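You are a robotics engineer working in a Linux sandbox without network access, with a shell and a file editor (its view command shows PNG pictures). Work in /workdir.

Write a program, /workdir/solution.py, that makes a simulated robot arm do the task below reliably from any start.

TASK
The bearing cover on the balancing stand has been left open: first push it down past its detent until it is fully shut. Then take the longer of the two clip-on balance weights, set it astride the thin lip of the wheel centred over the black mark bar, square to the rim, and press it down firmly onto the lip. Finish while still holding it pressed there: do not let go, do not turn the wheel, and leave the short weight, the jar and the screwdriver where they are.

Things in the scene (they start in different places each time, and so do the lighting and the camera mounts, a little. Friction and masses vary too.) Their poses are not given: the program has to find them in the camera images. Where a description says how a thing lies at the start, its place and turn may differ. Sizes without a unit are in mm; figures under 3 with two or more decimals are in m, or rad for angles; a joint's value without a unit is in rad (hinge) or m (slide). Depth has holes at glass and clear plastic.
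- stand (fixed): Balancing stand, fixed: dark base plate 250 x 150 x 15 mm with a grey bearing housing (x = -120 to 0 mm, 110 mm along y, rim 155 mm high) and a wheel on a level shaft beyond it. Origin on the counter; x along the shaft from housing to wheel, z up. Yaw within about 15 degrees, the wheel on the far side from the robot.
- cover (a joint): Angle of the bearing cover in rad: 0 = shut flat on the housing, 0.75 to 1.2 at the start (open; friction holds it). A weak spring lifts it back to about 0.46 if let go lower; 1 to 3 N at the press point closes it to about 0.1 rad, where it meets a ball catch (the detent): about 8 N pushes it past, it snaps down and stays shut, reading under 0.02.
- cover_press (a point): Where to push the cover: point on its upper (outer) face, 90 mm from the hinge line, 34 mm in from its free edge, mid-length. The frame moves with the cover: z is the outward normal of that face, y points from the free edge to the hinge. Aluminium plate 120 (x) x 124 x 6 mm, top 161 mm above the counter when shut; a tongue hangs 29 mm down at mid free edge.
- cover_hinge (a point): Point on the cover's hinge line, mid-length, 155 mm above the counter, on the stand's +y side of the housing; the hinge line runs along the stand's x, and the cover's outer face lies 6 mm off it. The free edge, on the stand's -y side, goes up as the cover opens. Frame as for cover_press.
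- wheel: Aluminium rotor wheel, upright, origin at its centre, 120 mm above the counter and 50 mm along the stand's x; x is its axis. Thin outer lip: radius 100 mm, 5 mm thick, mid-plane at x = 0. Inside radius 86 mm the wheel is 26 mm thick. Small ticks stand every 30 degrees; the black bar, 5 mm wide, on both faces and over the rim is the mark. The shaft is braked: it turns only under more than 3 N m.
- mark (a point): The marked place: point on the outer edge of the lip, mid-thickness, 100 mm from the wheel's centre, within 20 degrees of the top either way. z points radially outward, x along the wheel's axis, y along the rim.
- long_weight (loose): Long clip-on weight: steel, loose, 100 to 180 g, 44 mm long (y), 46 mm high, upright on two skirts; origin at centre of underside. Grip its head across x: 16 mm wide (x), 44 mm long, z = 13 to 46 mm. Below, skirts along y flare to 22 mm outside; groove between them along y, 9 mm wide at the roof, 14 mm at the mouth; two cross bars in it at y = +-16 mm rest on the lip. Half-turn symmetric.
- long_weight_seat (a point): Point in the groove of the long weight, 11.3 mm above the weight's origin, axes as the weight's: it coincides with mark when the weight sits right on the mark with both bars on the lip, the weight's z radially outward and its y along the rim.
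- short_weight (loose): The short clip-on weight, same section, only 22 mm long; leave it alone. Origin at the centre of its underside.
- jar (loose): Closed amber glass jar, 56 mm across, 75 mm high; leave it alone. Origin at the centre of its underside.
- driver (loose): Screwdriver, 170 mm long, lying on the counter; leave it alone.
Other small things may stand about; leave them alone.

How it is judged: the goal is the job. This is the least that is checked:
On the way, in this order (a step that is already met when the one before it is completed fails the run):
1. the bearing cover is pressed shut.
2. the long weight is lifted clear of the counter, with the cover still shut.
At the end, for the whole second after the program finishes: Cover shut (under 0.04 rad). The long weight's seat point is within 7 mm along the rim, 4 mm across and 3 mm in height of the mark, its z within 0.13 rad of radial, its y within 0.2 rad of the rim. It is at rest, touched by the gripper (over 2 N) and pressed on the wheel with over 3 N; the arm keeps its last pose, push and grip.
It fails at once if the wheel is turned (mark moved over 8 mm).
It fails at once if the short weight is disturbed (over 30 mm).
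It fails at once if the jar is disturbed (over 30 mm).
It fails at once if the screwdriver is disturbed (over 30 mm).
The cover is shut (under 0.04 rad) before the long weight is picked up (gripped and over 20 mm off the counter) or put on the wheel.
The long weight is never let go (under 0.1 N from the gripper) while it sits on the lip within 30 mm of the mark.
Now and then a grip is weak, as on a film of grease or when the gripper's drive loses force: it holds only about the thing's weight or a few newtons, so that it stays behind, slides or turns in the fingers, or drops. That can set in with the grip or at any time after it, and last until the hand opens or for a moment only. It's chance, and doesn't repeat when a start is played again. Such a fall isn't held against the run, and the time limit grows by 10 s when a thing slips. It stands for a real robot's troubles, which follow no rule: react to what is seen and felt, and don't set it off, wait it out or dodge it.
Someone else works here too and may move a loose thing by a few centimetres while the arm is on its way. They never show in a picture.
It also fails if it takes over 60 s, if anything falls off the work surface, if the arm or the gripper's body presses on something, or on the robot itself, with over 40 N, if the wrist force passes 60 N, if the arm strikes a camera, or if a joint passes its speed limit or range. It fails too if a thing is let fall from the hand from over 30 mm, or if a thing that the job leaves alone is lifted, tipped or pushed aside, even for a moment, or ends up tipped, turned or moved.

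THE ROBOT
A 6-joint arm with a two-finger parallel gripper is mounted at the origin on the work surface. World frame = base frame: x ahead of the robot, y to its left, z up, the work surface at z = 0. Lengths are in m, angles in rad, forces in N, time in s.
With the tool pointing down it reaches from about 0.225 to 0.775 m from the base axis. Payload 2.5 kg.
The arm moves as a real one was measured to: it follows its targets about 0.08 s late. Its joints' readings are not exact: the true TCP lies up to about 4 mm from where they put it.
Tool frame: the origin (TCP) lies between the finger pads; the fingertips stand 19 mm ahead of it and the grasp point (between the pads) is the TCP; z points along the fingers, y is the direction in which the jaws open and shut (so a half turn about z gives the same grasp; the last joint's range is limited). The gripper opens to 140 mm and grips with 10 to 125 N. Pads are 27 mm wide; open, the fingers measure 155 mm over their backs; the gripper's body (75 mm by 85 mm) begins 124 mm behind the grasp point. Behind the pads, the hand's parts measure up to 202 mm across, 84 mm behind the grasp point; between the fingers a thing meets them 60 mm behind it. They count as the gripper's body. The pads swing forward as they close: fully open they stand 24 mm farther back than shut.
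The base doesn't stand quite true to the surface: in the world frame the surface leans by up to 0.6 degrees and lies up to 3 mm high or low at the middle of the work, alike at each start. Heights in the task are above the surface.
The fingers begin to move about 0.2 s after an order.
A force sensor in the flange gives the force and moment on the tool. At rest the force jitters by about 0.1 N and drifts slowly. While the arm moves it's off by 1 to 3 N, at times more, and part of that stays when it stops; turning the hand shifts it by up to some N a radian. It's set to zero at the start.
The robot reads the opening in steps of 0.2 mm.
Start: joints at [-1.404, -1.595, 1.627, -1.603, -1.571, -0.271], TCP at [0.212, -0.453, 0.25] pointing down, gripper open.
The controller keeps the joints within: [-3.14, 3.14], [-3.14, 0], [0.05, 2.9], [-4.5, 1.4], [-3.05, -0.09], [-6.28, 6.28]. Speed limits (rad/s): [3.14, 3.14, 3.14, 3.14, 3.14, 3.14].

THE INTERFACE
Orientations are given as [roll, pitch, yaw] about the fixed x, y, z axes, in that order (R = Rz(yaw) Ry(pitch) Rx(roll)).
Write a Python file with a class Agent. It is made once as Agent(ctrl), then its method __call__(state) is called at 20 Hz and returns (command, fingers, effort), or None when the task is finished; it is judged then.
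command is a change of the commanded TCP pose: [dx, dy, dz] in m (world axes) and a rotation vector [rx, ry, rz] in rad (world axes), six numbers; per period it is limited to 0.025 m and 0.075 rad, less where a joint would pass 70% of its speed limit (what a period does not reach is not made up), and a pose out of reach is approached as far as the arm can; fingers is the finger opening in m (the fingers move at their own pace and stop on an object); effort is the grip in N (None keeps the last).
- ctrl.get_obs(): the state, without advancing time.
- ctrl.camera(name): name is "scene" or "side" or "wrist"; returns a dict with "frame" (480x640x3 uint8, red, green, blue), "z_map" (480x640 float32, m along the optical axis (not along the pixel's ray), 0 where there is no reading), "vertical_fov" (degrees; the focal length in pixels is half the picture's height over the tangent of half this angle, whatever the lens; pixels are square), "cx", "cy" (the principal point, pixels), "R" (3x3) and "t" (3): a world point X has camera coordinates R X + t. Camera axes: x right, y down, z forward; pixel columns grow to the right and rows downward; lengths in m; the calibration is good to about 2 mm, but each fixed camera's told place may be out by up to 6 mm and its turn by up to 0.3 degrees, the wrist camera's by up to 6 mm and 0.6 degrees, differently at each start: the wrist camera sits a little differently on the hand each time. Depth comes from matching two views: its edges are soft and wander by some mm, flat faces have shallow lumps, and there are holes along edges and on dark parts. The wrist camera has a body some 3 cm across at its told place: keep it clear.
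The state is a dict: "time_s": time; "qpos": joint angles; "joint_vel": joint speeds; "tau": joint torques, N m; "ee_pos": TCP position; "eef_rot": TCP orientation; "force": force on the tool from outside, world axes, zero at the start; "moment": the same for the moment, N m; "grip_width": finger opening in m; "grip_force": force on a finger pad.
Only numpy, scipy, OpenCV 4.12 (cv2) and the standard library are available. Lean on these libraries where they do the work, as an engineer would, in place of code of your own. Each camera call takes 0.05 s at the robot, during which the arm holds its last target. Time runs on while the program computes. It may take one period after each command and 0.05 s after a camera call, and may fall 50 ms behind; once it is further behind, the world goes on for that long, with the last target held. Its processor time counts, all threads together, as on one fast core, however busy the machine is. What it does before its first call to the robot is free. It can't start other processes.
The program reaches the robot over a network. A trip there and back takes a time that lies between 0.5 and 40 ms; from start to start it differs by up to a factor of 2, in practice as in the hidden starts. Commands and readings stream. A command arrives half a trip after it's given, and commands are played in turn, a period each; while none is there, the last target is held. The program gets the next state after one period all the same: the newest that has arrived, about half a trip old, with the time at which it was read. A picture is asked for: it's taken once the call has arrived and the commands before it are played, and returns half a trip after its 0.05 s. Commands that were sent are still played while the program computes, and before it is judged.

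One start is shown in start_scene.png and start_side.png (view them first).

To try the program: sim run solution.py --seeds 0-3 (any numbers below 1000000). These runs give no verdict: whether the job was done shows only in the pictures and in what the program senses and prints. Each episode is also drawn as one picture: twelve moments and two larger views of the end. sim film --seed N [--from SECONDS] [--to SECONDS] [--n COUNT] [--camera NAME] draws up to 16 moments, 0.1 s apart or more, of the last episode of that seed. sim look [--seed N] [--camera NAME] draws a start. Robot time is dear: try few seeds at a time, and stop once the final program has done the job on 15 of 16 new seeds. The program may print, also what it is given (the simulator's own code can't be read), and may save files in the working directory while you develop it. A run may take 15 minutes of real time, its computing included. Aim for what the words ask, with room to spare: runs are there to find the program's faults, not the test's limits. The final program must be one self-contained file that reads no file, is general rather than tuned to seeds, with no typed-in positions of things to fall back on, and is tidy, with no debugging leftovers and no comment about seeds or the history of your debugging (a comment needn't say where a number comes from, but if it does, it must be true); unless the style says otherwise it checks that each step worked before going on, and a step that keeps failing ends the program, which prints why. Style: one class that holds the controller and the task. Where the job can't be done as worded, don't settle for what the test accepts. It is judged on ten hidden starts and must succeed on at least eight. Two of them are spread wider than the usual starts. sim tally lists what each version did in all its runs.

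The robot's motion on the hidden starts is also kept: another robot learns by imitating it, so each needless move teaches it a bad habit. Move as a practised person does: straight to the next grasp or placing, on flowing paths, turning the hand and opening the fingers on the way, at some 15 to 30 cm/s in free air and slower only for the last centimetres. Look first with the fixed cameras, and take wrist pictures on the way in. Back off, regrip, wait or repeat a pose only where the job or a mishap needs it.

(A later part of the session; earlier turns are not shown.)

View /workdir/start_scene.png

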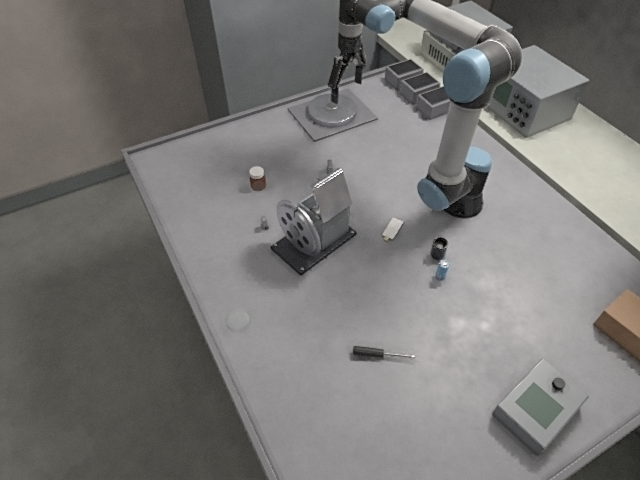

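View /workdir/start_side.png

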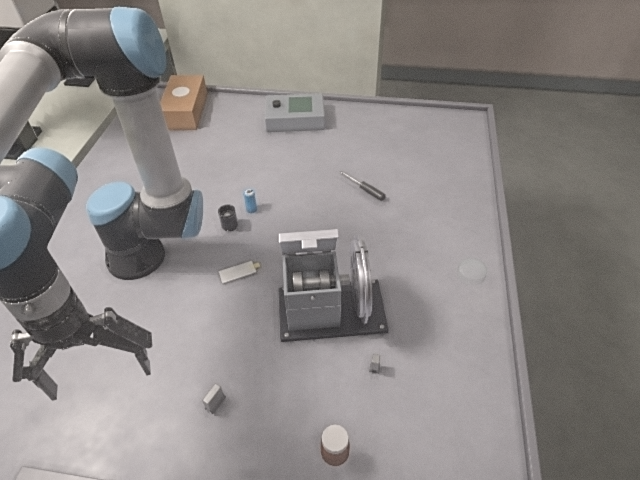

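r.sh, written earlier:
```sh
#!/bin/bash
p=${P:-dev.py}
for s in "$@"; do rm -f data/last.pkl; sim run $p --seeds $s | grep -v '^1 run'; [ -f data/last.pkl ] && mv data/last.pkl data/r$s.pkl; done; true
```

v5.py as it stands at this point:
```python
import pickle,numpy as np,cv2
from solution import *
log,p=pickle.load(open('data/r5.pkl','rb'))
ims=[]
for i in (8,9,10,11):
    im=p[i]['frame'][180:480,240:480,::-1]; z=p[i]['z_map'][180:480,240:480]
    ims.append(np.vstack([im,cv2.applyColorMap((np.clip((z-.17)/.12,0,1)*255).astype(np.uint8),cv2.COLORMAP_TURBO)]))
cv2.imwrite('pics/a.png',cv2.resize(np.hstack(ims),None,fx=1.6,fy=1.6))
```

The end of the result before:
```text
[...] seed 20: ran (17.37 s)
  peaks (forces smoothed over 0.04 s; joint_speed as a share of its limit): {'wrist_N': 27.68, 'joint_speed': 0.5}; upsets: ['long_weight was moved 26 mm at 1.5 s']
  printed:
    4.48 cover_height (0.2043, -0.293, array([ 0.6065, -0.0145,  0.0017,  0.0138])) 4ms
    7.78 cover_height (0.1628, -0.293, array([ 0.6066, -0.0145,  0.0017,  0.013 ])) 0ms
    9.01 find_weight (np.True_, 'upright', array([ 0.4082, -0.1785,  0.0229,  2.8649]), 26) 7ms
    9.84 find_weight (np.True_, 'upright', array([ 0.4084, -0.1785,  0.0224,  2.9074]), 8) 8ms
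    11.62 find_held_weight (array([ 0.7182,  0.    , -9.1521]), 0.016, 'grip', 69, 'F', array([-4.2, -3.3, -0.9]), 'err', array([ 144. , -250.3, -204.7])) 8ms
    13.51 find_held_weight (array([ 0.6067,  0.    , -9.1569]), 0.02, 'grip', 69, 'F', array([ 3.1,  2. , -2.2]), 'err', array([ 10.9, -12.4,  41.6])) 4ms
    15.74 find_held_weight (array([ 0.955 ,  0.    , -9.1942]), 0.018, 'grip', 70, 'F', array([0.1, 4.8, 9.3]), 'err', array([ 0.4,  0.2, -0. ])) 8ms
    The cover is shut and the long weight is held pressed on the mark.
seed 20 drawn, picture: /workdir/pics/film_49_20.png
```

```bash
cd /workdir; md5sum solution.py; sim run solution.py --seeds 1000-1007
```

```text
7a65f9ce731626ff30b0265e3fcc415b  solution.py
seed 1000: ran (16.25 s)
  peaks (forces smoothed over 0.04 s; joint_speed as a share of its limit): {'wrist_N': 24.97, 'joint_speed': 0.31}; upsets: ['long_weight was moved 30 mm at 0.6 s']
  printed:
    The cover is shut and the long weight is held pressed on the mark.
seed 1001: ran (14.48 s)
  peaks (forces smoothed over 0.04 s; joint_speed as a share of its limit): {'wrist_N': 23.55, 'joint_speed': 0.24}; upsets: ['long_weight was moved 31 mm at 6.1 s']
  printed:
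    The cover is shut and the long weight is held pressed on the mark.
seed 1002: ran (16.46 s)
  peaks (forces smoothed over 0.04 s; joint_speed as a share of its limit): {'wrist_N': 18.77, 'joint_speed': 0.34}
  printed:
    The cover is shut and the long weight is held pressed on the mark.
seed 1003: ran (15.06 s)
  peaks (forces smoothed over 0.04 s; joint_speed as a share of its limit): {'wrist_N': 22.68, 'joint_speed': 0.49}; upsets: ['long_weight was moved 34 mm at 4.0 s']
  printed:
    The cover is shut and the long weight is held pressed on the mark.
seed 1004: ran (14.67 s)
  peaks (forces smoothed over 0.04 s; joint_speed as a share of its limit): {'wrist_N': 24.41, 'joint_speed': 0.29}; upsets: ['long_weight was moved 32 mm at 6.4 s']
  printed:
    The cover is shut and the long weight is held pressed on the mark.
seed 1005: ran (15.54 s)
  peaks (forces smoothed over 0.04 s; joint_speed as a share of its limit): {'wrist_N': 23.04, 'joint_speed': 0.45}
  printed:
    The cover is shut and the long weight is held pressed on the mark.
seed 1006: ran (15.02 s)
  peaks (forces smoothed over 0.04 s; joint_speed as a share of its limit): {'wrist_N': 27.31, 'joint_speed': 0.33}; upsets: ['long_weight was moved 27 mm at 6.8 s']
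  printed:
    The cover is shut and the long weight is held pressed on the mark.
seed 1007: ran (16.79 s)
  peaks (forces smoothed over 0.04 s; joint_speed as a share of its limit): {'wrist_N': 20.78, 'joint_speed': 0.28}; upsets: ['long_weight was moved 19 mm at 7.5 s']
  printed:
    The cover is shut and the long weight is held pressed on the mark.
seed 1000 drawn, picture: /workdir/pics/film_57_1000.png
seed 1001 drawn, picture: /workdir/pics/film_57_1001.png
seed 1002 drawn, picture: /workdir/pics/film_57_1002.png
seed 1003 drawn, picture: /workdir/pics/film_57_1003.png
seed 1004 drawn, picture: /workdir/pics/film_57_1004.png
seed 1005 drawn, picture: /workdir/pics/film_57_1005.png
seed 1006 drawn, picture: /workdir/pics/film_57_1006.png
seed 1007 drawn, picture: /workdir/pics/film_57_1007.png
8 run
```

```bash
cd /workdir; cat > ends.py <<'E'
import cv2,sys,glob,numpy as np
ims=[]
for s in sys.argv[1:]:
    im=cv2.imread(sorted(glob.glob(f'pics/film_*_{s}.png'))[-1])[675:]
    a=cv2.resize(im[170:370,240:440],None,fx=2,fy=2,interpolation=cv2.INTER_CUBIC); b=cv2.resize(im[70:450,760:1100],(480,536),interpolation=cv2.INTER_CUBIC)
    t=np.hstack([cv2.resize(a,(480,536)),b]); cv2.putText(t,s,(5,25),0,.9,(0,255,0),2); ims.append(t)
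cv2.imwrite('pics/a.png',np.vstack([np.hstack(ims[i:i+2]) for i in range(0,len(ims),2)]))
E
python3 ends.py 100{0..7}
```

View /workdir/pics/a.png

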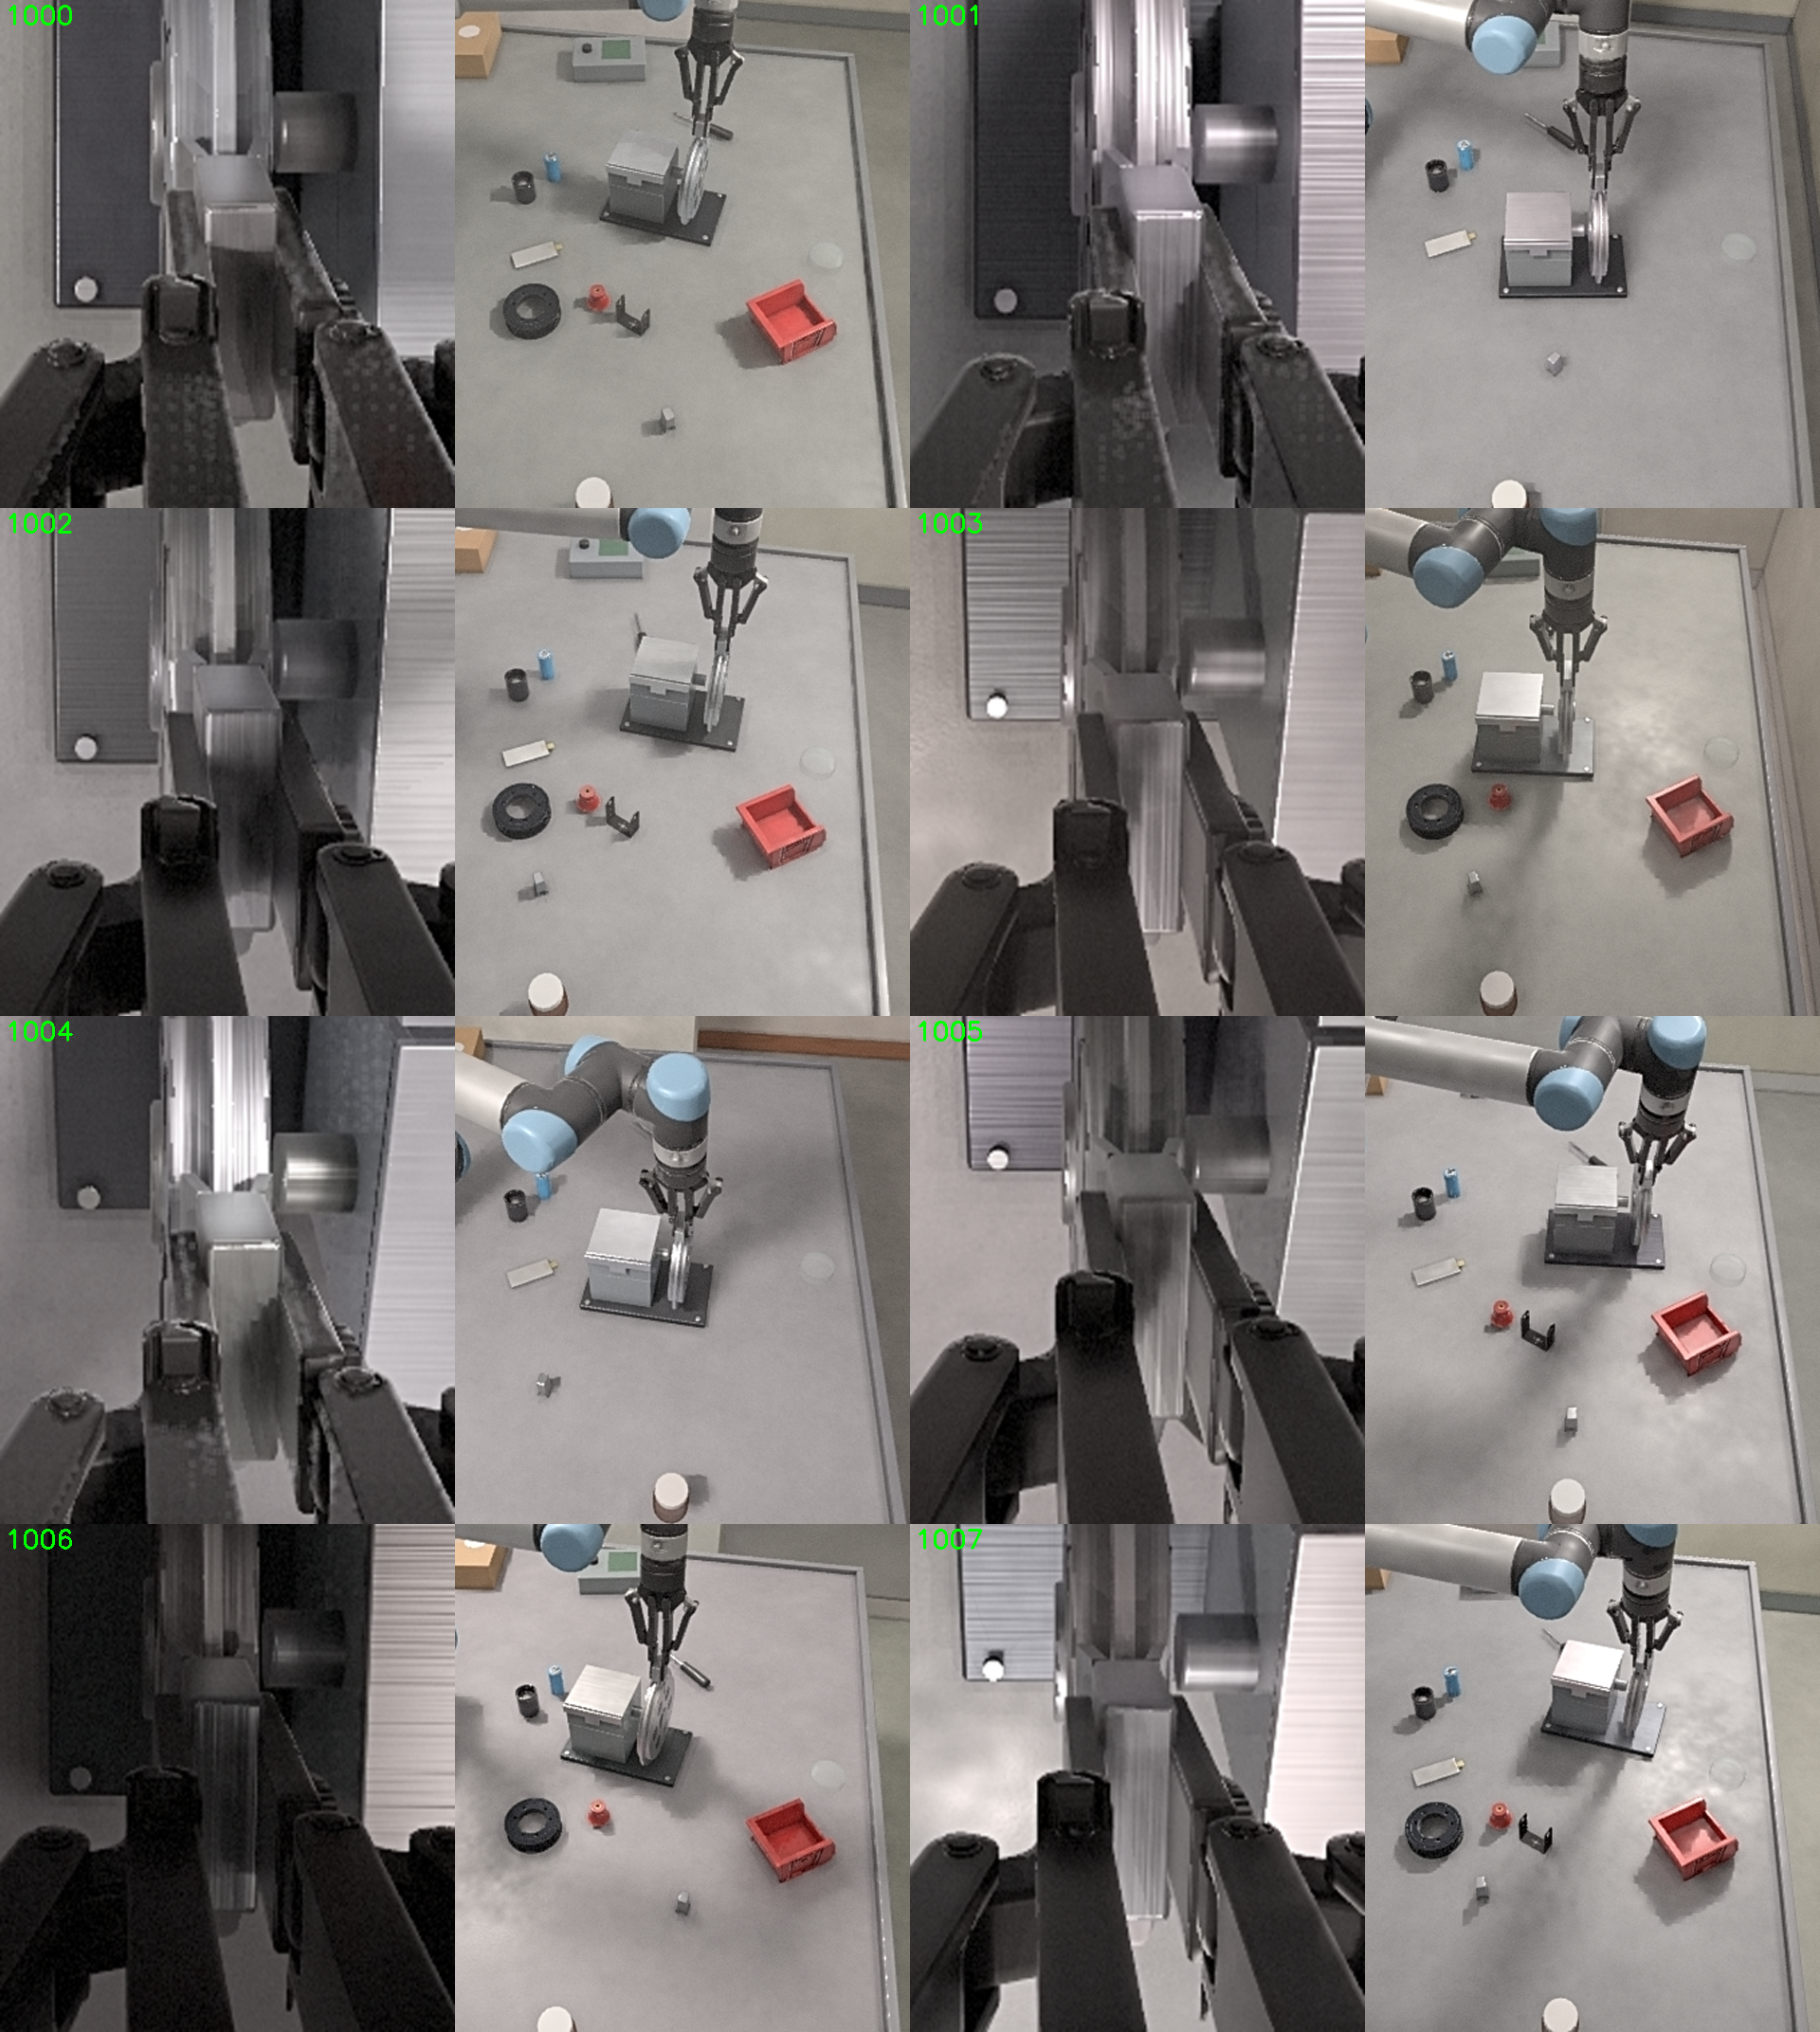

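```bash
cd /workdir; sim run solution.py --seeds 1008-1015 | grep -v drawn; python3 ends.py 10{08..15}
```

View /workdir/pics/a.png

```text
seed 1008: ran (15.8 s)
  peaks (forces smoothed over 0.04 s; joint_speed as a share of its limit): {'wrist_N': 21.54, 'joint_speed': 0.46}; upsets: ['long_weight was moved 19 mm at 0.9 s']
  printed:
    The cover is shut and the long weight is held pressed on the mark.
seed 1009: ran (14.42 s)
  peaks (forces smoothed over 0.04 s; joint_speed as a share of its limit): {'wrist_N': 22.97, 'joint_speed': 0.29}; upsets: ['long_weight was moved 32 mm at 6.4 s']
  printed:
    The cover is shut and the long weight is held pressed on the mark.
seed 1010: ran (16.11 s)
  peaks (forces smoothed over 0.04 s; joint_speed as a share of its limit): {'wrist_N': 24.39, 'joint_speed': 0.24}
  printed:
    The cover is shut and the long weight is held pressed on the mark.
seed 1011: ran (14.2 s)
  peaks (forces smoothed over 0.04 s; joint_speed as a share of its limit): {'wrist_N': 23.98, 'joint_speed': 0.48}; upsets: ['long_weight was moved 32 mm at 6.1 s']
  printed:
    The cover is shut and the long weight is held pressed on the mark.
seed 1012: ran (15.27 s)
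  peaks (forces smoothed over 0.04 s; joint_speed as a share of its limit): {'wrist_N': 23.15, 'joint_speed': 0.26}
  printed:
    The cover is shut and the long weight is held pressed on the mark.
seed 1013: ran (13.65 s)
  peaks (forces smoothed over 0.04 s; joint_speed as a share of its limit): {'wrist_N': 21.33, 'joint_speed': 0.39}; upsets: ['long_weight was moved 30 mm at 6.0 s']
  printed:
    The cover is shut and the long weight is held pressed on the mark.
seed 1014: ran (15.85 s)
  peaks (forces smoothed over 0.04 s; joint_speed as a share of its limit): {'wrist_N': 19.48, 'joint_speed': 0.4}
  printed:
    The cover is shut and the long weight is held pressed on the mark.
seed 1015: ran (14.75 s)
  peaks (forces smoothed over 0.04 s; joint_speed as a share of its limit): {'wrist_N': 20.51, 'joint_speed': 0.34}; upsets: ['long_weight was moved 29 mm at 6.5 s']
  printed:
    The cover is shut and the long weight is held pressed on the mark.
8 run
```

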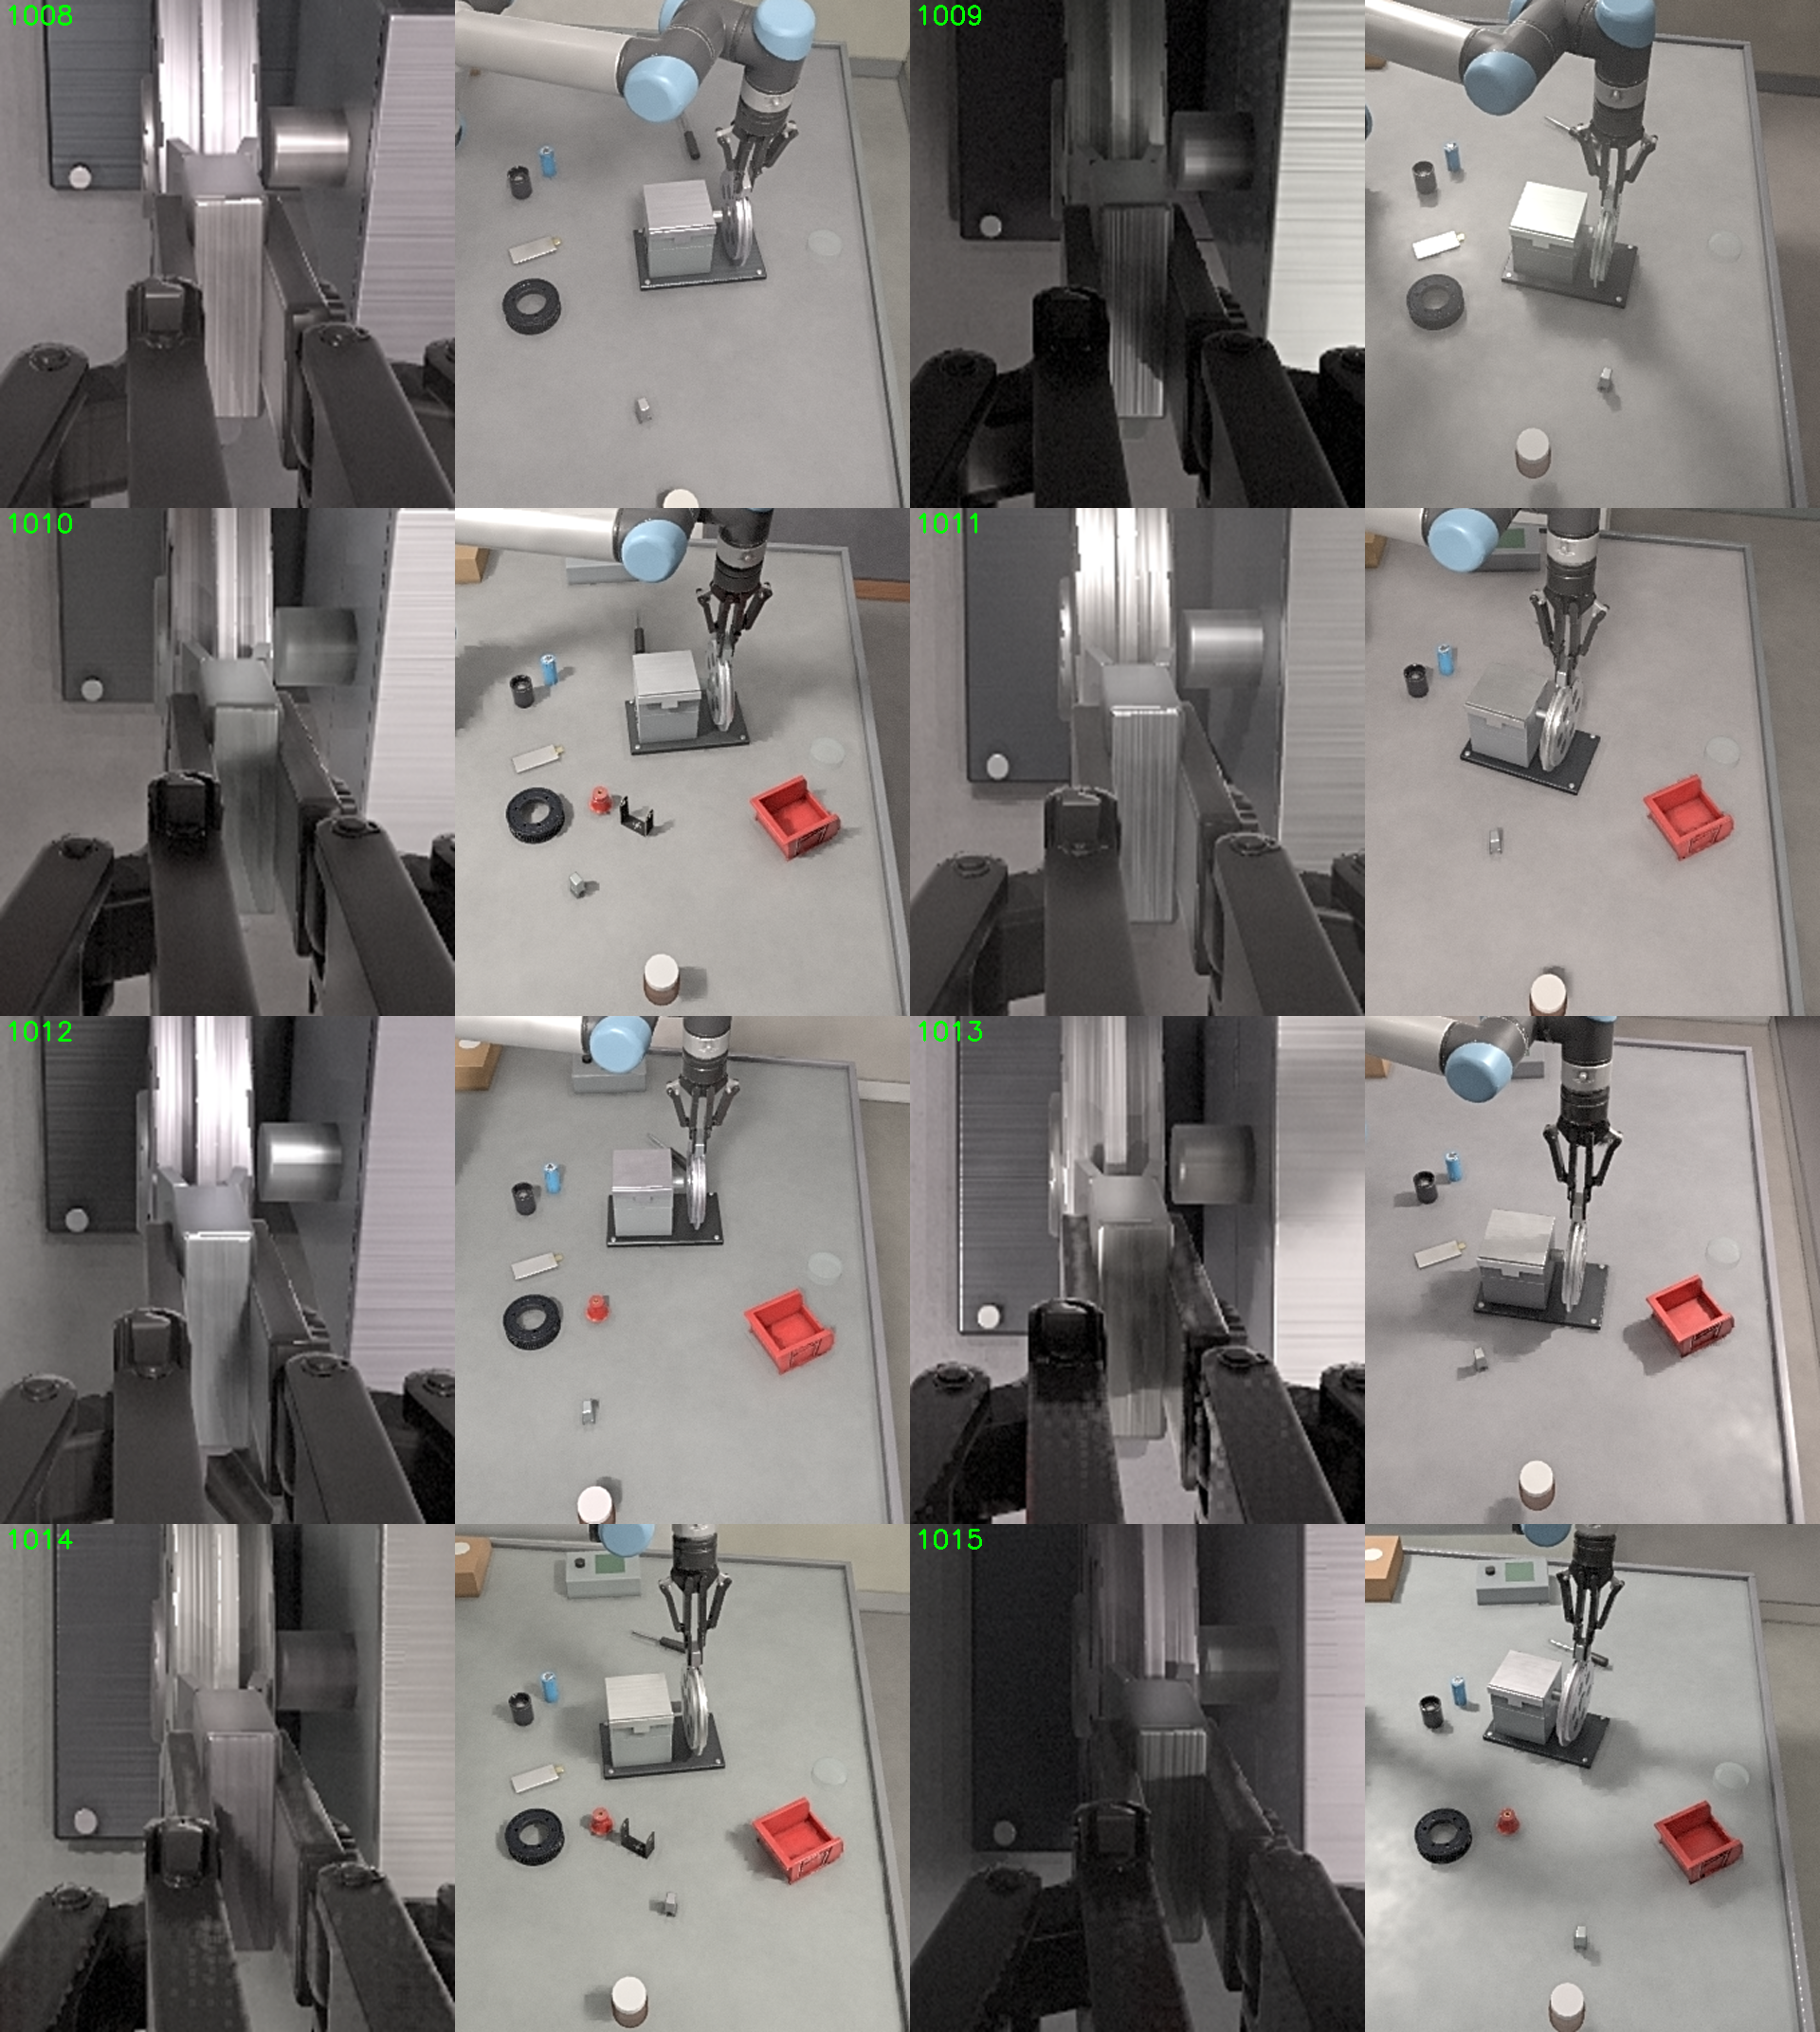

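```bash
cd /workdir; md5sum solution.py; grep -n "print(\|open(\|seed\|dbg" solution.py; sim tally solution.py; sim tally | tail -40; mkdir -p dev; mv build.py cap.py dev.py e*.py inj.py lg*.py p?.py r.sh rest.txt mode.txt soldbg.py v*.py data dev/ ; rm -rf __pycache__; ls
```

```text
7a65f9ce731626ff30b0265e3fcc415b  solution.py
142:            print(f"Giving up: {reason}")
861:                    print("The cover is shut and the long weight is held pressed on the mark.")
864:            print("The grip on the long weight gave way: taking a new one.")
version 1, cap.py: 18 runs, on seeds 0-15; peak wrist force 0 N, highest fall 0 mm, largest shift of a thing to be left alone 0 mm
version 2, exp1.py: 2 runs, on seeds 0,9; peak wrist force 62 N, highest fall 0 mm, largest shift of a thing to be left alone 0 mm
version 3, dev.py: 10 runs, on seeds 0-7,9,12; peak wrist force 34 N, highest fall 0 mm, largest shift of a thing to be left alone 0 mm
version 4, dev.py: 4 runs, on seeds 7,9-11; peak wrist force 26 N, highest fall 0 mm, largest shift of a thing to be left alone 0 mm
version 5, inj.py: 4 runs, on seeds 1,5-6,8; peak wrist force 49 N, highest fall 2 mm, largest shift of a thing to be left alone 0 mm
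version 6, inj.py: 4 runs, on seeds 13-16; peak wrist force 33 N, highest fall 1 mm, largest shift of a thing to be left alone 0 mm
version 7, inj.py: 4 runs, on seeds 14,17-19; peak wrist force 63 N, highest fall 12 mm, largest shift of a thing to be left alone 0 mm
version 8, inj.py: 1 runs, on seeds 1; peak wrist force 21 N, highest fall 35 mm, largest shift of a thing to be left alone 0 mm
version 9, inj.py: 2 runs, on seeds 1,20; peak wrist force 28 N, highest fall 0 mm, largest shift of a thing to be left alone 0 mm
version 10, solution.py as it stands: 16 runs, on seeds 1000-1015; peak wrist force 27 N, highest fall 0 mm, largest shift of a thing to be left alone 0 mm
version 1, cap.py: 18 runs, on seeds 0-15; peak wrist force 0 N, highest fall 0 mm, largest shift of a thing to be left alone 0 mm
version 2, exp1.py: 2 runs, on seeds 0,9; peak wrist force 62 N, highest fall 0 mm, largest shift of a thing to be left alone 0 mm
version 3, dev.py: 10 runs, on seeds 0-7,9,12; peak wrist force 34 N, highest fall 0 mm, largest shift of a thing to be left alone 0 mm
version 4, dev.py: 4 runs, on seeds 7,9-11; peak wrist force 26 N, highest fall 0 mm, largest shift of a thing to be left alone 0 mm
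version 5, inj.py: 4 runs, on seeds 1,5-6,8; peak wrist force 49 N, highest fall 2 mm, largest shift of a thing to be left alone 0 mm
version 6, inj.py: 4 runs, on seeds 13-16; peak wrist force 33 N, highest fall 1 mm, largest shift of a thing to be left alone 0 mm
version 7, inj.py: 4 runs, on seeds 14,17-19; peak wrist force 63 N, highest fall 12 mm, largest shift of a thing to be left alone 0 mm
version 8, inj.py: 1 runs, on seeds 1; peak wrist force 21 N, highest fall 35 mm, largest shift of a thing to be left alone 0 mm
version 9, inj.py: 2 runs, on seeds 1,20; peak wrist force 28 N, highest fall 0 mm, largest shift of a thing to be left alone 0 mm
version 10, solution.py as it stands: 16 runs, on seeds 1000-1015; peak wrist force 27 N, highest fall 0 mm, largest shift of a thing to be left alone 0 mm
dev
pics
solution.py
start_scene.png
start_side.png
```

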